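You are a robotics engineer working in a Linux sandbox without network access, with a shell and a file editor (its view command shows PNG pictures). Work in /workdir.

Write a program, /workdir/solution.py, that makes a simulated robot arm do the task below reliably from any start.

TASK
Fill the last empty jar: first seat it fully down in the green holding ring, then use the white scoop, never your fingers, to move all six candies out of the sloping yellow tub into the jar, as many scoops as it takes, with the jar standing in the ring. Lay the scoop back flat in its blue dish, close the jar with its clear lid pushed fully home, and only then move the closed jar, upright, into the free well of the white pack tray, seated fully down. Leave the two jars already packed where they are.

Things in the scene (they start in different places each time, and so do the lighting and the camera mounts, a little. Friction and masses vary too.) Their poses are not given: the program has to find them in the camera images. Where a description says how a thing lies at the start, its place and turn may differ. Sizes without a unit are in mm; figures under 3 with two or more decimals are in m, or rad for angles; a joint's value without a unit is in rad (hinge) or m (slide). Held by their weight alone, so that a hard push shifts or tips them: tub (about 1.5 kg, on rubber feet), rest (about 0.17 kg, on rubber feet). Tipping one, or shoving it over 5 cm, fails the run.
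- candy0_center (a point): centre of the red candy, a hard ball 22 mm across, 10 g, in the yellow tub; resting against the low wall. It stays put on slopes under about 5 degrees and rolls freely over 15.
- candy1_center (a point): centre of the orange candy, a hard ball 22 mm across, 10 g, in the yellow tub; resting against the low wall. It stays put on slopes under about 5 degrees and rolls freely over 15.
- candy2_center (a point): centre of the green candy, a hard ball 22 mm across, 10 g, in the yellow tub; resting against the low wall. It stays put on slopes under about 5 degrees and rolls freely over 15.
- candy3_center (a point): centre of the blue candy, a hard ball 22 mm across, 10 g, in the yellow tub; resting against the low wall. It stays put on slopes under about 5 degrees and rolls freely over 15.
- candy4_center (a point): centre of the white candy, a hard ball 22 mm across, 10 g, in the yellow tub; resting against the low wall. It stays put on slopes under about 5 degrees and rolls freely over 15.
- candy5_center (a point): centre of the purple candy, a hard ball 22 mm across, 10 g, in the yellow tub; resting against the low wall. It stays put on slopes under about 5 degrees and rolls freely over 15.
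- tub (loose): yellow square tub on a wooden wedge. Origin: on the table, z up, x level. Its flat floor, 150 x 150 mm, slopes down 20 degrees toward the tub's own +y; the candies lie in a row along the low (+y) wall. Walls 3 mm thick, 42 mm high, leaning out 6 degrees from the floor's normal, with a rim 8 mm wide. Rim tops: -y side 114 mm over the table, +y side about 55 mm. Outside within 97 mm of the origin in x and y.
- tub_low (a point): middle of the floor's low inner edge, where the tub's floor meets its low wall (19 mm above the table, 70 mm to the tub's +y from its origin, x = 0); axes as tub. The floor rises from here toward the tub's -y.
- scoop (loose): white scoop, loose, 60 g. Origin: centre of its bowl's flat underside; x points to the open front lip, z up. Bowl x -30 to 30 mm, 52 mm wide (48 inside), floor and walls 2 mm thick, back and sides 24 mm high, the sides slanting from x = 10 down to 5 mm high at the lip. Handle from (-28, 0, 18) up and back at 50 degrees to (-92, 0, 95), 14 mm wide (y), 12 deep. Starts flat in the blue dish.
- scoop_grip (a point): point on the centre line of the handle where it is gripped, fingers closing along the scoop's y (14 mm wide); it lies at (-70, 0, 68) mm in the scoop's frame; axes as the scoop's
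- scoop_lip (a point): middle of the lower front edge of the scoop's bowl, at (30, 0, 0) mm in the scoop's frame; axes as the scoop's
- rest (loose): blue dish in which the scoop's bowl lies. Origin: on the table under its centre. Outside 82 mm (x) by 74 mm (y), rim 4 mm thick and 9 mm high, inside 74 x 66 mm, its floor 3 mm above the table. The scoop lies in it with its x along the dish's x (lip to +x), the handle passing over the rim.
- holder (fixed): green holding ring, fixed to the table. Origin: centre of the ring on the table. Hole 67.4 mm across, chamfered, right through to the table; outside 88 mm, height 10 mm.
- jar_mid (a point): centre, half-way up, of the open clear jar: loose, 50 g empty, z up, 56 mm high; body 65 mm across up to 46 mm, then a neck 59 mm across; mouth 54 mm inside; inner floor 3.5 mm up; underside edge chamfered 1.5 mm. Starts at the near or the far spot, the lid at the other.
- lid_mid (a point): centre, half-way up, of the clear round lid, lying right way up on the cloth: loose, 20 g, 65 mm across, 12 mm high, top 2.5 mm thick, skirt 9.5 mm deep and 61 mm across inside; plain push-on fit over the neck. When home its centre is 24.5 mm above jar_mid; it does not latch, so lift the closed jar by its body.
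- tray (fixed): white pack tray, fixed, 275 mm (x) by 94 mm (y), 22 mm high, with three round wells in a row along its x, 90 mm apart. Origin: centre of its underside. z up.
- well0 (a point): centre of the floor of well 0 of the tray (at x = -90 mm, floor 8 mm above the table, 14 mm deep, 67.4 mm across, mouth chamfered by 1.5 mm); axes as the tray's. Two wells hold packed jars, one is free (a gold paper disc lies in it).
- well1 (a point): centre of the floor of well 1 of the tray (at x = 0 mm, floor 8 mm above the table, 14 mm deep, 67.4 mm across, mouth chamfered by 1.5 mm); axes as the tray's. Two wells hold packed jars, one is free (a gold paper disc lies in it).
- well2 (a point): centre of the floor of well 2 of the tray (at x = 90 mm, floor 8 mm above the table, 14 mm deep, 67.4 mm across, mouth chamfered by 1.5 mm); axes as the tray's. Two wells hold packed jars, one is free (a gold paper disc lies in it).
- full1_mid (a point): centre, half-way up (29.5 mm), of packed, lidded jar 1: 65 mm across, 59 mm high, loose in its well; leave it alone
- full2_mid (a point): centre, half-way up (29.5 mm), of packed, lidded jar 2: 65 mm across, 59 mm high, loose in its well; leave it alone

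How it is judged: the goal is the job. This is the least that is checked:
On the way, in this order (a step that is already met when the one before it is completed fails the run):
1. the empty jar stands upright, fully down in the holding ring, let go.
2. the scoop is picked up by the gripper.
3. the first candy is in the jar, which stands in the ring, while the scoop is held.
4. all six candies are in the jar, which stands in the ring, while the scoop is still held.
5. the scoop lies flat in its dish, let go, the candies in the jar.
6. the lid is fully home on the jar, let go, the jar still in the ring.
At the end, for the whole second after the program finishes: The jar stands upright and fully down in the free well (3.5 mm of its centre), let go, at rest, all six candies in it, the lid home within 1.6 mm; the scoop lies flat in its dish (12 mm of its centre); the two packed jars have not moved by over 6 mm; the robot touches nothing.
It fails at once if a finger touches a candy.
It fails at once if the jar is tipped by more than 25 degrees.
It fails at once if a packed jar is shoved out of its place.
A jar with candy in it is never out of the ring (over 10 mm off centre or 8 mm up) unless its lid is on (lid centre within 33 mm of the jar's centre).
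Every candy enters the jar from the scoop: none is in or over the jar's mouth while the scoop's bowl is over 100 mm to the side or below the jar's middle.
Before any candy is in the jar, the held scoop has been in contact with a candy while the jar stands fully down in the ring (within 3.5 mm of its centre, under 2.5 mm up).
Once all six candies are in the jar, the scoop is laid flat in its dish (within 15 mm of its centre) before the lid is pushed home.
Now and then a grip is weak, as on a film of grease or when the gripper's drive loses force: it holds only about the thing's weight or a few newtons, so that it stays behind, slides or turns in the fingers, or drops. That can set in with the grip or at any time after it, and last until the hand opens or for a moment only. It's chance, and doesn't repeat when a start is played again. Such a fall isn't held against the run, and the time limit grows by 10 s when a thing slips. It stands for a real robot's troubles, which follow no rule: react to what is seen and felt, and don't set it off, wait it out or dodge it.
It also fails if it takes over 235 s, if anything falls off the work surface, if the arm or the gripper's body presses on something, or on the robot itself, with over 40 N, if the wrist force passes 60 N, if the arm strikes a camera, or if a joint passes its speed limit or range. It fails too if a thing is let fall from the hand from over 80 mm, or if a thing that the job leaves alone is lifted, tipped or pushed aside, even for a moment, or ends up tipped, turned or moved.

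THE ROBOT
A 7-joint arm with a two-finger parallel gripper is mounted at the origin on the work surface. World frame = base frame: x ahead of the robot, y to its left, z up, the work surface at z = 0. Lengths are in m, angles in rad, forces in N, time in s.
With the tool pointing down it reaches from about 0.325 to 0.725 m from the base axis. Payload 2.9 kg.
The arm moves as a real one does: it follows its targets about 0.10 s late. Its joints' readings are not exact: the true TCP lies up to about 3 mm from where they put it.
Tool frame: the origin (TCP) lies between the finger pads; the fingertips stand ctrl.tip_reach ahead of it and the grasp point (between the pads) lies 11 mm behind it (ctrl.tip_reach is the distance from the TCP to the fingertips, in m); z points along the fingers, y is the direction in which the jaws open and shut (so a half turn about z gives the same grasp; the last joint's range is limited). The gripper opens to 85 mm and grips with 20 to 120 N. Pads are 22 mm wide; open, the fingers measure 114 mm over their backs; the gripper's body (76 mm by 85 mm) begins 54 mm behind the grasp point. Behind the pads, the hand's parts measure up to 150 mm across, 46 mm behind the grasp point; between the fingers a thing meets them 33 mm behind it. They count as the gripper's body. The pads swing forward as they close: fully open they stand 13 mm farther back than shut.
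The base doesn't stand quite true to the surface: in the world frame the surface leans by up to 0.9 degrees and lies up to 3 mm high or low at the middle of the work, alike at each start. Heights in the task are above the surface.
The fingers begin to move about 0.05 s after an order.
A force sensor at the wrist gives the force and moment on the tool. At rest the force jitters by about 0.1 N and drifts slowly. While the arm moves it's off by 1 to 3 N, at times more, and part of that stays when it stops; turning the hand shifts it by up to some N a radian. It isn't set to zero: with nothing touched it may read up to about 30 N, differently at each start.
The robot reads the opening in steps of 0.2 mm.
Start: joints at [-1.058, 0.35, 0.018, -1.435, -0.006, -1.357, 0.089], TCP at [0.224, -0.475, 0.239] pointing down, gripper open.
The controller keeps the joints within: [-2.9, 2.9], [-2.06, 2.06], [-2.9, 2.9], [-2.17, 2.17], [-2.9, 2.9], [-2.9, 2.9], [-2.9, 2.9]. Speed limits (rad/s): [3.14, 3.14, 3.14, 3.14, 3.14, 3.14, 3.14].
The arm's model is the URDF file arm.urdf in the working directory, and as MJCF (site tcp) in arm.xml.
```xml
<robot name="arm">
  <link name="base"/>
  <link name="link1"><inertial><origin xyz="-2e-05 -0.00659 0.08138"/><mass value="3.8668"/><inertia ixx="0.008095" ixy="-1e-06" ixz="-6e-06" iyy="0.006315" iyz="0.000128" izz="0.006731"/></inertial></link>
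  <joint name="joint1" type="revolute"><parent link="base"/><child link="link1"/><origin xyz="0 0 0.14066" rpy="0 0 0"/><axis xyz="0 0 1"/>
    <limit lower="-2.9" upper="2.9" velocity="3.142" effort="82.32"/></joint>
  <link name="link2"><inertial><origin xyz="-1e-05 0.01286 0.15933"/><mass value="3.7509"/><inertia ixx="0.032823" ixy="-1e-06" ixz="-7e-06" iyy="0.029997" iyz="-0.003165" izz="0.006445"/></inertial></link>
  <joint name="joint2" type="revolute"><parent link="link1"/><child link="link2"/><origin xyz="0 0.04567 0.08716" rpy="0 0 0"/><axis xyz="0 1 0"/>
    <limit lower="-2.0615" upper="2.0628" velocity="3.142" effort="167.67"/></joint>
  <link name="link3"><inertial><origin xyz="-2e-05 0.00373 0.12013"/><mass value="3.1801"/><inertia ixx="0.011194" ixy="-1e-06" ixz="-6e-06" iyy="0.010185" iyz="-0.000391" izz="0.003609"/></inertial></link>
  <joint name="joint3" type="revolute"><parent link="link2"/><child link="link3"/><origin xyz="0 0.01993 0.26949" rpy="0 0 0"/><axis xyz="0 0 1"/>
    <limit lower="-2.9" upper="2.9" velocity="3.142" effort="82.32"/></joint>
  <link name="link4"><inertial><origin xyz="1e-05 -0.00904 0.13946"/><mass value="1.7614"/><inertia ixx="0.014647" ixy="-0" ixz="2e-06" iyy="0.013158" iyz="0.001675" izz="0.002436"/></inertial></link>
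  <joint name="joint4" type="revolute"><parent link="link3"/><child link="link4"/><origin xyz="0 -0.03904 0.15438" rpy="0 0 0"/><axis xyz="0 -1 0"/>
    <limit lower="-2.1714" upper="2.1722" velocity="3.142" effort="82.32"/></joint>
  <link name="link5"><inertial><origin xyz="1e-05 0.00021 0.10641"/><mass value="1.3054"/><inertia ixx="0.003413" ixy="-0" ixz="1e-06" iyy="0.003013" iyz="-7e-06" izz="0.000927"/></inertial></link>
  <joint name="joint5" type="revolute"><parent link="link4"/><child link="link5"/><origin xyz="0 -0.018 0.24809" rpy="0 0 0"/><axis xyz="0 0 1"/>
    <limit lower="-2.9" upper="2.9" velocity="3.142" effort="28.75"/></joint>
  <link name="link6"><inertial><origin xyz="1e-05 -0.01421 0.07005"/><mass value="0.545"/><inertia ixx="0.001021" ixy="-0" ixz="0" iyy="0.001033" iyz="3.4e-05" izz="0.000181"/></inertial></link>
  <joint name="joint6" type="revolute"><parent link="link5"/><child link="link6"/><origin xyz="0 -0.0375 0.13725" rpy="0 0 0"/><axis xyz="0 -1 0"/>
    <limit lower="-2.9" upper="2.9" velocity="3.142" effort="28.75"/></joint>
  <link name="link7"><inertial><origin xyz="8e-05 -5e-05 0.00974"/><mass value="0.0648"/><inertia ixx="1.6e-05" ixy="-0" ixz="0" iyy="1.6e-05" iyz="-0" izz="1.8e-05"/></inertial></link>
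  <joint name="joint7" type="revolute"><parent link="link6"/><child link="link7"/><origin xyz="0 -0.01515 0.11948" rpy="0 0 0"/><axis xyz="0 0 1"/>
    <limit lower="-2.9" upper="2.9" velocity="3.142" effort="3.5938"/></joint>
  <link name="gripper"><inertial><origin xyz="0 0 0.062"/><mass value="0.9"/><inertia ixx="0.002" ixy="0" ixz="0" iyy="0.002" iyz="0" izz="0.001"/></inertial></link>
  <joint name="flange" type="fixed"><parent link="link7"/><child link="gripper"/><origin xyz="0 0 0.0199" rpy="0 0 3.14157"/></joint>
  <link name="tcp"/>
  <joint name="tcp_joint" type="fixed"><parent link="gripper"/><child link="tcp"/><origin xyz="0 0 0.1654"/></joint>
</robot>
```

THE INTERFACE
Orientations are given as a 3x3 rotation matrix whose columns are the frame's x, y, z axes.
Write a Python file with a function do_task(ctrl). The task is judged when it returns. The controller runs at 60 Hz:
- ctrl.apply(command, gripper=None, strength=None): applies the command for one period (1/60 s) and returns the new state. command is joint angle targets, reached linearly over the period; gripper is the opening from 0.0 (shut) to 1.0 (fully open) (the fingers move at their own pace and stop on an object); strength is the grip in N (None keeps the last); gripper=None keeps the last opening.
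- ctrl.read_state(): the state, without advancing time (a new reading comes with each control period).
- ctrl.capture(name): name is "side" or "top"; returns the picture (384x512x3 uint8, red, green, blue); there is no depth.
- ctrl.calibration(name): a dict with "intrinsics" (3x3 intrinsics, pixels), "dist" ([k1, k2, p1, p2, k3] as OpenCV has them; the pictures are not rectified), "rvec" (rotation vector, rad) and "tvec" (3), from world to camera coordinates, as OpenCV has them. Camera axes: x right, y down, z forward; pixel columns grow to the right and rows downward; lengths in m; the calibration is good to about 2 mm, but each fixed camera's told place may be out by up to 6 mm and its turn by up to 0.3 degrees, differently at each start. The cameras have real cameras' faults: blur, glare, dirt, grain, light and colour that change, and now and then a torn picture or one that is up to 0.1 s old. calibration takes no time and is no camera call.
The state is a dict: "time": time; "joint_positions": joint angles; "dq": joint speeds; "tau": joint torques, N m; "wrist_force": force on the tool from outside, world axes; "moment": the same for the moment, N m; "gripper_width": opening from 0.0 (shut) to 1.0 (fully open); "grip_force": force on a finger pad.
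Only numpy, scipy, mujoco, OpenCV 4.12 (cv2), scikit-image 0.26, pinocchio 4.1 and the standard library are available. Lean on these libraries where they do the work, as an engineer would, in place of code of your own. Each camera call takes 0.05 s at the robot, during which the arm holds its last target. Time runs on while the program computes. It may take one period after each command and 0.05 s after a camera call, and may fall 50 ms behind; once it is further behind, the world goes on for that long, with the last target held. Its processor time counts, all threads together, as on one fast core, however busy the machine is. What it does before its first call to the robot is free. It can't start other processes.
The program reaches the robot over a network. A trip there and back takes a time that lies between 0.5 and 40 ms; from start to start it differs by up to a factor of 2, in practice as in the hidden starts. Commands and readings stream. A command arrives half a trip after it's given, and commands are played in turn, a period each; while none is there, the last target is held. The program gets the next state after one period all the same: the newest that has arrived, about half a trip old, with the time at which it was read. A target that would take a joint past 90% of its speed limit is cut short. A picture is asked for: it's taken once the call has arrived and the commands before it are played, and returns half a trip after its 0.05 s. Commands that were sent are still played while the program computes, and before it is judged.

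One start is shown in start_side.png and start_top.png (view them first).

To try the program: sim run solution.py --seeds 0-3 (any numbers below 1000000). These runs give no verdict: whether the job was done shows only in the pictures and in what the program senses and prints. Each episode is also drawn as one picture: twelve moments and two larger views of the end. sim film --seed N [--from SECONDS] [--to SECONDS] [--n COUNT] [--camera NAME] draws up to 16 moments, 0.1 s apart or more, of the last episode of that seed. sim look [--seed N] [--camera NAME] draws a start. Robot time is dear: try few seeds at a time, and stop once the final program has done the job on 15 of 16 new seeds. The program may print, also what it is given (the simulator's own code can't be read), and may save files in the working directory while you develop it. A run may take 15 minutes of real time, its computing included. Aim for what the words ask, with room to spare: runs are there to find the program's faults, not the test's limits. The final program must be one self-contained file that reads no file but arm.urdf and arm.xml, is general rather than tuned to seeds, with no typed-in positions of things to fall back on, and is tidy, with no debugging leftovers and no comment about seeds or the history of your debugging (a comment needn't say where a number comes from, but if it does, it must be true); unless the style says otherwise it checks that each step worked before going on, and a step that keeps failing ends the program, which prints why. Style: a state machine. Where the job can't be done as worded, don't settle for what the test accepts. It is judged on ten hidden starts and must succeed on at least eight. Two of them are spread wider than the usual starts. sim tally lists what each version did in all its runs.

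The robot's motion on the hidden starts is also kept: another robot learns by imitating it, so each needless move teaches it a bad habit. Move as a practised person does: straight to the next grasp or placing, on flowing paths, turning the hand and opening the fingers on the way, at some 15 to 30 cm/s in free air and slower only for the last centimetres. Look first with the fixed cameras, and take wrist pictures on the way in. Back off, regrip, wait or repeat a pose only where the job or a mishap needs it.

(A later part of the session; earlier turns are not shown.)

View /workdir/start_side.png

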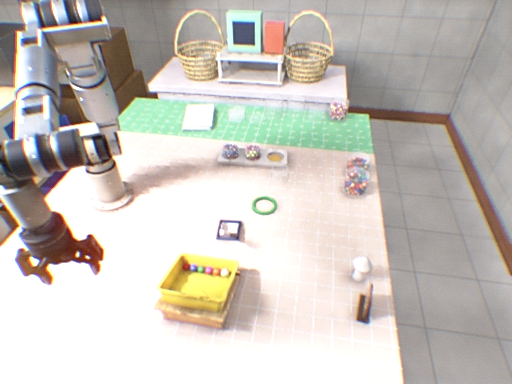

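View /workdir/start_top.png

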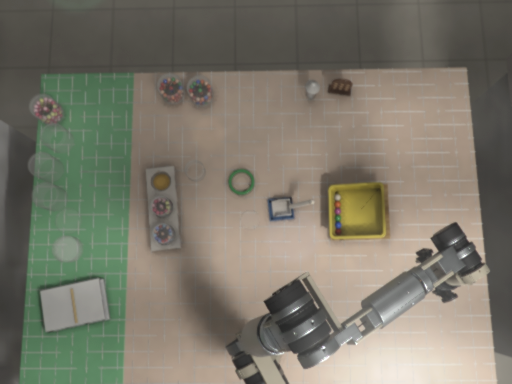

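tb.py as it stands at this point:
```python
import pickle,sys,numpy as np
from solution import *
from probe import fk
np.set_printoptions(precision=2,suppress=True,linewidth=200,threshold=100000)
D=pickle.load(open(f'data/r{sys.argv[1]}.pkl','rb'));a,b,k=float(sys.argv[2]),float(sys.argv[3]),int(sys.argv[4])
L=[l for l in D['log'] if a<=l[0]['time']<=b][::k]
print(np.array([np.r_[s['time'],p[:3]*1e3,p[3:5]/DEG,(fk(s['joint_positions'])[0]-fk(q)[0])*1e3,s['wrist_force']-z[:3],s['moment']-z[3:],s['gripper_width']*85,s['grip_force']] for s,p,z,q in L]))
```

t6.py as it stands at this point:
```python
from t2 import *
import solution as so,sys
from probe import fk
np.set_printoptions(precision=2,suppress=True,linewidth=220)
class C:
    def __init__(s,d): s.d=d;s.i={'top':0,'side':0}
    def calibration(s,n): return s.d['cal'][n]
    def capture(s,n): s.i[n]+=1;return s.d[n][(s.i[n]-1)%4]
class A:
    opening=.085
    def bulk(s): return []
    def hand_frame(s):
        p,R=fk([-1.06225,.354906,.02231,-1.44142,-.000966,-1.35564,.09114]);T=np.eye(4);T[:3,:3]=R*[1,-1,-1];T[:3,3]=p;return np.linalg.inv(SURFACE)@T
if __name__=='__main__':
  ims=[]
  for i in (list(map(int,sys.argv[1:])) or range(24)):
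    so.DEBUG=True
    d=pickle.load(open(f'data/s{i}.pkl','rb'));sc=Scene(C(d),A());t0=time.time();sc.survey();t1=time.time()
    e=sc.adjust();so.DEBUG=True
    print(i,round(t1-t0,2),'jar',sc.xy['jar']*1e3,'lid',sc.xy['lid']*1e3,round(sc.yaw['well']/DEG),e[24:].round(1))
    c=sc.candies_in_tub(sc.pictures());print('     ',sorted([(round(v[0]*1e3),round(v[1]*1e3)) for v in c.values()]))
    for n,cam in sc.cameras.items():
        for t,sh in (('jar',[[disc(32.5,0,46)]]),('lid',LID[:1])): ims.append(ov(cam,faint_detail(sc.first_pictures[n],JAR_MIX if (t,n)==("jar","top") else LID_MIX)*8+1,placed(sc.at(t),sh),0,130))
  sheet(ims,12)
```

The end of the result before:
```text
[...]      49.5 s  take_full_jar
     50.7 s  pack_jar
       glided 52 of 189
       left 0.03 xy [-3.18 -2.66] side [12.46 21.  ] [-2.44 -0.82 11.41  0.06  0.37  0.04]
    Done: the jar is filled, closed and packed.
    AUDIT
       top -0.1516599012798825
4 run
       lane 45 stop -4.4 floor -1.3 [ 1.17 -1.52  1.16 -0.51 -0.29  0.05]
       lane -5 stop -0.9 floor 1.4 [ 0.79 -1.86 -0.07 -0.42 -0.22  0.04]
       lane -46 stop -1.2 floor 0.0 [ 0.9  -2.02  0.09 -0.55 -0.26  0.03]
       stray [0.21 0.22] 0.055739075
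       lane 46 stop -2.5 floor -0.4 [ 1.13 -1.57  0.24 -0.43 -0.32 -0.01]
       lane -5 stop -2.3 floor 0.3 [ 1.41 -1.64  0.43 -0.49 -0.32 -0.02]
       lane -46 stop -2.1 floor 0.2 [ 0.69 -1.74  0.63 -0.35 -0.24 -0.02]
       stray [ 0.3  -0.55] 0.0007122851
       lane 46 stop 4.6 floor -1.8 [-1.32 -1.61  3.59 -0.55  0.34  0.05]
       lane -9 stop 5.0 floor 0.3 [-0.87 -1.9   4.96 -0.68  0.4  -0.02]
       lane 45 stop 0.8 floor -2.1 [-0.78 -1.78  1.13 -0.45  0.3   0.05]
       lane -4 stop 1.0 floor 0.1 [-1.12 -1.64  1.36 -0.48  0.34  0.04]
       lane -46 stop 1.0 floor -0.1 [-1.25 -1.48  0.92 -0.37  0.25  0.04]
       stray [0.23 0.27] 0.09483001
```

```bash
cd /workdir && export OMP_NUM_THREADS=1 OPENBLAS_NUM_THREADS=1; sed -n '/seed 32/,/regain/p' last.txt; python3 tb.py 32 33.2 40.5 7;  sim film --seed 32 --from 33.5 --to 47 --n 16; python3 - <<'E'
from t6 import *
d=pickle.load(open('data/r32.pkl','rb'));print(d['scene']['xy'],d['scene']['yaw']);ims=[]
for n,st,im in [s for s in d['shots'] if 41<s[1]['time']<43][-2:]:
    c=Camera(d['cal'][n],0);u=c.project([.53,-.22,.04])[0]
    ims.append(cv2.resize(cv2.getRectSubPix((c.develop([im])[...,::-1]*150).clip(0,255).astype(np.uint8),(130,130),tuple(map(float,u))),(700,700),interpolation=cv2.INTER_CUBIC))
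sheet(ims,2)
E
```

```text
seed 32: ran (86.08 s, 6.12 s of it while the program computed)
  peaks (forces smoothed over 0.04 s; joint_speed as a share of its limit): {'wrist_N': 9.04, 'joint_speed': 0.28}
  printed:
      0.0 s  survey
       hand [ 2.16 -1.47] 0.81
      dish 0.70578736 [0.78 1.83] 93.00000000000001
      jar [(array([0.53, 0.02]), np.float32(0.9276274)), (array([ 0.51, -0.21]), np.float32(0.6631669))]
      lid [0.72 0.08] 1.4426129 0.7570814
    [0.46 0.54 0.53 0.57 0.53 0.55]
      0.6 s  take_jar
       gripped 63.1 45.2 [ 0.51 -0.01  7.38 -0.06  0.03  0.01]
       hand [-0.68 -1.16] 0.94
      5.0 s  seat_jar
       glided 0 of 100
       left -0.0 xy [ 0.5 -0.2] side [ 2.11 -7.82] [-1.82  0.82  8.21  0.07  0.36 -0.01]
      8.3 s  take_scoop
       grasp [-72.   0.  64. 180.   0.   0.] True -40
       gripped 11.7 97.8 [-0.25  0.22  3.29  0.1  -0.02  0.  ]
       hand [ 0.23 -0.13] 0.91
     11.1 s  dig
       lane 46 stop 4.6 floor -1.8 [-1.32 -1.61  3.59 -0.55  0.34  0.05]
     15.8 s  pour
     20.7 s  check_candies
    [0.11 0.52 0.51 0.   0.44 0.56]
       candies {5: [-63.0, -10.0], 1: [-19.0, -9.0], 2: [-44.0, -8.0], 4: [3.0, -8.0]}
     20.8 s  dig
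       lane -9 stop 5.0 floor 0.3 [-0.87 -1.9   4.96 -0.68  0.4  -0.02]
     25.3 s  pour
     30.2 s  check_candies
    [0.   0.   0.54 0.   0.   0.52]
       candies {2: [-31.0, -8.0], 5: [-66.0, -9.0]}
     30.3 s  dig
             the scoop does not meet the tub's wall
     34.9 s  regain_scoop
seed 32 drawn, picture: /workdir/pics/film_135_32.png
seed 35 drawn, picture: /workdir/pics/film_135_35.png
seed 47 drawn, picture: /workdir/pics/film_135_47.png
seed 60 drawn, picture: /workdir/pics/film_135_60.png
4 run
[[  33.21  382.7  -298.97   29.6    49.72   25.      0.11   -0.36   -0.05    0.35    0.14    3.43    0.03   -0.01   -0.01   11.24  115.5 ]
 [  33.33  384.99 -296.26   28.78   49.72   25.     -1.6    -2.89    0.43    0.85    0.13    4.15    0.03   -0.01    0.     11.24  115.85]
 [  33.44  387.91 -292.81   27.54   49.72   25.     -3.38   -4.65    1.09    0.25   -0.34    3.03    0.     -0.     -0.     11.24  115.75]
 [  33.56  390.81 -289.4    26.19   49.72   25.     -3.99   -4.44    1.05    0.65    0.13    3.44    0.01   -0.01   -0.     11.24  115.78]
 [  33.67  393.72 -285.97   24.92   49.72   25.     -4.42   -4.15    0.84    0.46    0.07    3.58    0.01   -0.02    0.01   11.24  115.73]
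 [  33.79  396.62 -282.54   23.62   49.72   25.     -4.4    -3.52    0.56   -0.06    0.2     1.7     0.01    0.01   -0.     11.24  115.95]
 [  33.91  398.99 -279.74   22.24   49.72   25.     -3.52   -2.64    0.53   -0.44   -0.1     0.23   -0.06    0.06    0.01   11.24  115.93]
 [  34.02  400.25 -278.26   21.23   49.72   25.     -2.01   -1.31    0.31   -0.06    0.18    0.39   -0.02    0.      0.     11.24  115.87]
 [  34.14  401.25 -277.08   20.35   49.72   25.     -1.35   -1.01    0.48    0.34   -0.25   -0.78   -0.03    0.01   -0.     11.24  115.86]
 [  34.26  402.23 -275.92   19.43   49.72   25.     -1.22   -1.      0.73   -0.07   -0.09   -0.57   -0.03    0.01    0.     11.24  115.85]
 [  34.38  403.22 -274.75   18.51   49.72   25.     -1.26   -0.98    0.85   -0.04   -0.3    -0.46   -0.02    0.01   -0.     11.24  115.85]
 [  34.49  404.23 -273.56   17.67   49.72   25.     -1.25   -1.01    0.96    0.39   -0.08    0.79   -0.01    0.02   -0.     11.24  115.61]
 [  34.61  405.26 -272.35   16.94   49.72   25.     -1.24   -1.06    0.99    0.6    -0.32    0.94   -0.02    0.03   -0.     11.24  115.42]
 [  34.73  406.31 -271.11   16.29   49.72   25.     -1.22   -1.07    0.96    0.18   -0.1     1.78   -0.      0.02   -0.     11.24  115.27]
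 [  34.84  407.41 -269.8    15.87   49.72   25.     -2.34   -1.6     1.36   -0.99   -0.84    4.1    -0.37    0.37   -0.03   11.24  115.57]
 [  34.96  407.74 -269.42   15.8    49.72   25.     -2.58   -2.      1.44   -1.71   -1.25    5.65   -0.43    0.56   -0.07   11.24  115.64]
 [  35.08  365.47 -319.36  119.25 -130.16  -25.02   -2.5    -2.01   -0.32   -1.97   -1.22    5.4    -0.39    0.61   -0.1    11.24  115.76]
 [  35.19  365.47 -319.36  130.08 -130.16  -25.02   -2.39   -1.78  -10.85   -1.27   -1.55    0.96   -0.35    0.33   -0.02   11.24  116.01]
 [  35.31  365.47 -319.36  153.95 -130.16  -25.02   -0.46    0.56  -26.76    1.27    1.06   -1.63    0.04   -0.05   -0.01   11.24  115.26]
 [  35.42  365.47 -319.36  184.43 -130.16  -25.02    1.17    1.2   -33.19   -0.11    0.85    0.36    0.01   -0.01    0.     11.24  115.27]
 [  35.54  365.47 -319.36  210.72 -130.16  -25.02    1.24    0.16  -29.41   -0.25   -1.12    1.3    -0.05    0.04    0.     11.24  115.24]
 [  35.66  365.47 -319.36  229.58 -130.16  -25.02    1.73    0.26  -22.14    0.53   -0.3     0.15   -0.01    0.01    0.     11.24  115.24]
 [  35.77  365.47 -319.36  241.15 -130.16  -25.02    1.83    0.35  -14.88   -0.09   -0.2     0.95   -0.02   -0.      0.     11.24  115.24]
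 [  35.89  369.01 -317.36  246.5  -130.16  -24.26   -1.96   -1.33   -8.01   -0.17   -0.56   -0.08   -0.01    0.03   -0.01   11.24  115.26]
 [  36.01  379.17 -311.63  245.78 -130.16  -22.06   -8.51   -4.7    -1.04   -0.25   -0.68   -1.12   -0.03    0.03   -0.     11.24  115.56]
 [  36.12  396.18 -302.02  240.32 -130.16  -18.39  -15.35   -7.56    6.61   -0.29    0.31   -0.74   -0.03    0.05   -0.     11.24  115.64]
 [  36.24  415.94 -290.86  233.86 -130.16  -14.13  -19.3    -8.85    9.42   -0.58   -0.4    -1.02   -0.04    0.03    0.     11.24  115.65]
 [  36.36  435.8  -279.64  227.35 -130.17   -9.84  -19.73   -8.97    9.77   -0.6     1.75    0.25   -0.07    0.05    0.01   11.24  115.65]
 [  36.48  455.48 -268.53  220.91 -130.17   -5.61  -19.59   -8.81    9.78   -0.09    0.33    1.21   -0.11    0.07    0.01   11.24  115.66]
 [  36.59  474.86 -257.59  214.57 -130.17   -2.46  -19.45   -8.83    9.83    0.26   -0.33    1.14   -0.12    0.09    0.     11.24  115.65]
 [  36.71  491.43 -248.23  208.98 -130.17   -0.96  -17.34   -8.28    9.24    0.1    -0.2     0.35   -0.11    0.07    0.01   11.24  115.63]
 [  36.83  501.66 -242.45  202.54 -130.17   -0.22  -11.21   -5.7     9.27   -0.14   -0.26    0.02   -0.08    0.03    0.     11.24  115.6 ]
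 [  36.94  504.44 -240.88  192.21 -130.17   -0.02   -2.81   -0.47   11.46   -0.17   -0.97   -0.58   -0.06    0.03   -0.     11.24  115.6 ]
 [  37.06  504.44 -240.88  174.63 -130.17   -0.02    4.12    1.82   20.06    0.53   -1.27    0.97   -0.07   -0.      0.01   11.24  115.56]
 [  37.17  504.44 -240.88  154.64 -130.17   -0.02    4.46    2.75   22.03    0.51    0.06   -1.65   -0.03    0.05   -0.     11.24  115.59]
 [  37.29  504.44 -240.88  139.55 -130.17   -0.02    3.82    1.82   17.5    -0.24   -0.16   -0.82   -0.03    0.04    0.01   11.24  115.61]
 [  37.41  504.44 -240.88  131.87 -130.17   -0.02    2.31   -0.47   10.05   -0.79   -1.42   -0.13   -0.07    0.03   -0.     11.24  115.59]
 [  37.52  504.44 -240.88  130.06 -130.17   -0.02    1.28   -0.35    3.41    0.18    0.8    -0.02    0.      0.01    0.     11.24  115.6 ]
 [  37.64  504.44 -240.88  126.02 -130.17   -0.02    1.05   -0.19    4.74    0.23    0.03    0.82   -0.02    0.01   -0.     11.24  115.6 ]
 [  37.76  504.44 -240.88  121.35 -130.17   -0.02    0.69   -0.06    5.13    0.17   -0.09   -0.17   -0.01    0.01    0.     11.24  115.6 ]
 [  37.88  504.44 -240.88  116.68 -130.17   -0.02    0.39    0.06    4.84    0.24   -0.19    0.16   -0.01    0.01   -0.01   11.24  115.6 ]
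 [  37.99  504.44 -240.88  112.02 -130.17   -0.02    0.24    0.07    4.68    0.06   -0.14    0.11   -0.      0.      0.     11.24  115.6 ]
 [  38.11  504.44 -240.88  107.35 -130.17   -0.02    0.16    0.07    4.59    0.13    0.18   -0.14    0.      0.      0.     11.24  115.6 ]
 [  38.23  504.44 -240.88  102.68 -130.17   -0.02    0.12    0.07    4.56   -0.05    0.52   -0.19   -0.      0.      0.     11.24  115.6 ]
 [  38.34  504.44 -240.88   98.02 -130.17   -0.02    0.08    0.05    4.54    0.26   -0.24    0.04   -0.     -0.      0.     11.24  115.6 ]
 [  38.46  504.44 -240.88   93.35 -130.17   -0.02    0.07    0.05    4.54    0.19    0.05    0.03    0.      0.      0.     11.24  115.6 ]
 [  38.58  504.44 -240.88   88.68 -130.17   -0.02    0.07    0.05    4.53    0.23   -0.33   -0.18    0.     -0.      0.     11.24  115.59]
 [  38.69  504.44 -240.88   84.02 -130.17   -0.02    0.06    0.05    4.53    0.01    0.01    0.62   -0.      0.01    0.     11.24  115.6 ]
 [  38.81  504.44 -240.88   79.35 -130.17   -0.02    0.07    0.05    4.53    0.24   -0.47   -0.13   -0.     -0.      0.     11.24  115.6 ]
 [  38.92  504.44 -240.88   74.68 -130.17   -0.02    0.07    0.09    4.52   -0.26   -0.1    -0.7     0.     -0.      0.     11.24  115.6 ]
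 [  39.04  504.44 -240.88   70.02 -130.17   -0.02    0.1     0.13    4.52   -0.22   -0.76   -0.19   -0.      0.     -0.01   11.24  115.6 ]
 [  39.16  504.44 -240.88   65.35 -130.17   -0.02    0.12    0.18    4.52   -0.23    0.4    -0.05   -0.      0.     -0.     11.24  115.6 ]
 [  39.27  504.44 -240.88   61.35 -130.17   -0.02    0.13    0.19    3.93   -0.44   -0.58    2.57    0.16   -0.07    0.     11.24  115.59]
 [  39.39  504.44 -240.88   61.35 -130.17   -0.02    0.33   -0.06    1.32    0.32    0.47    0.17    0.05   -0.05    0.     18.36    0.  ]
 [  39.51  504.44 -240.88   61.57 -130.17   -0.02   -0.2     0.1    -0.17    0.03    0.15    0.99    0.02   -0.03    0.     33.71    0.  ]
 [  39.62  504.43 -240.88   66.24 -130.17   -0.02   -0.23    0.01   -4.87    0.03   -0.1     0.7     0.02   -0.03   -0.     34.02    0.  ]
 [  39.74  504.42 -240.86   80.16 -130.17   -0.02   -2.9     0.8   -18.29   -0.38    0.22   -0.5     0.04   -0.01    0.     34.02    0.  ]
 [  39.86  504.41 -240.84   97.66 -130.17   -0.02   -4.04    0.86  -22.18   -0.5     0.41    0.61    0.02   -0.04   -0.01   34.02    0.  ]
 [  39.98  504.4  -240.83  118.03 -130.17   -0.02   -2.35   -0.15  -23.42   -0.98   -0.51    0.34    0.01   -0.03    0.     34.02    0.  ]
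 [  40.09  504.4  -240.83  140.27 -130.17   -0.02   -2.52   -0.49  -25.15    0.65    0.09    0.97    0.01   -0.02    0.     34.02    0.  ]
 [  40.21  504.16 -239.59  157.44 -129.98   -0.02   -1.97   -2.19  -20.4     0.43   -0.85    0.87    0.01   -0.01    0.01   34.02    0.  ]
 [  40.33  502.7  -231.98  170.6  -128.79   -0.02   -1.     -8.99  -16.29   -0.5    -0.58    0.29   -0.03   -0.      0.     34.02    0.  ]
 [  40.44  499.66 -216.14  181.32 -126.31   -0.02    1.37  -16.52  -12.83   -1.09   -0.3    -0.91   -0.      0.02    0.     34.02    0.  ]]
picture: /workdir/pics/part_4_32.png
{'tub': array([ 0.39, -0.36]), 'ring': array([ 0.66, -0.08]), 'well': array([0.59, 0.38]), 'dish': array([ 0.5 , -0.09]), 'jar': array([ 0.66, -0.08]), 'lid': array([0.72, 0.07])} {'tub': np.float64(-0.7030221928982283), 'well': np.float64(0.07853981633974483), 'dish': np.float64(1.6237104106428302)}
```

View /workdir/pics/b.png

View /workdir/pics/part_4_32.png

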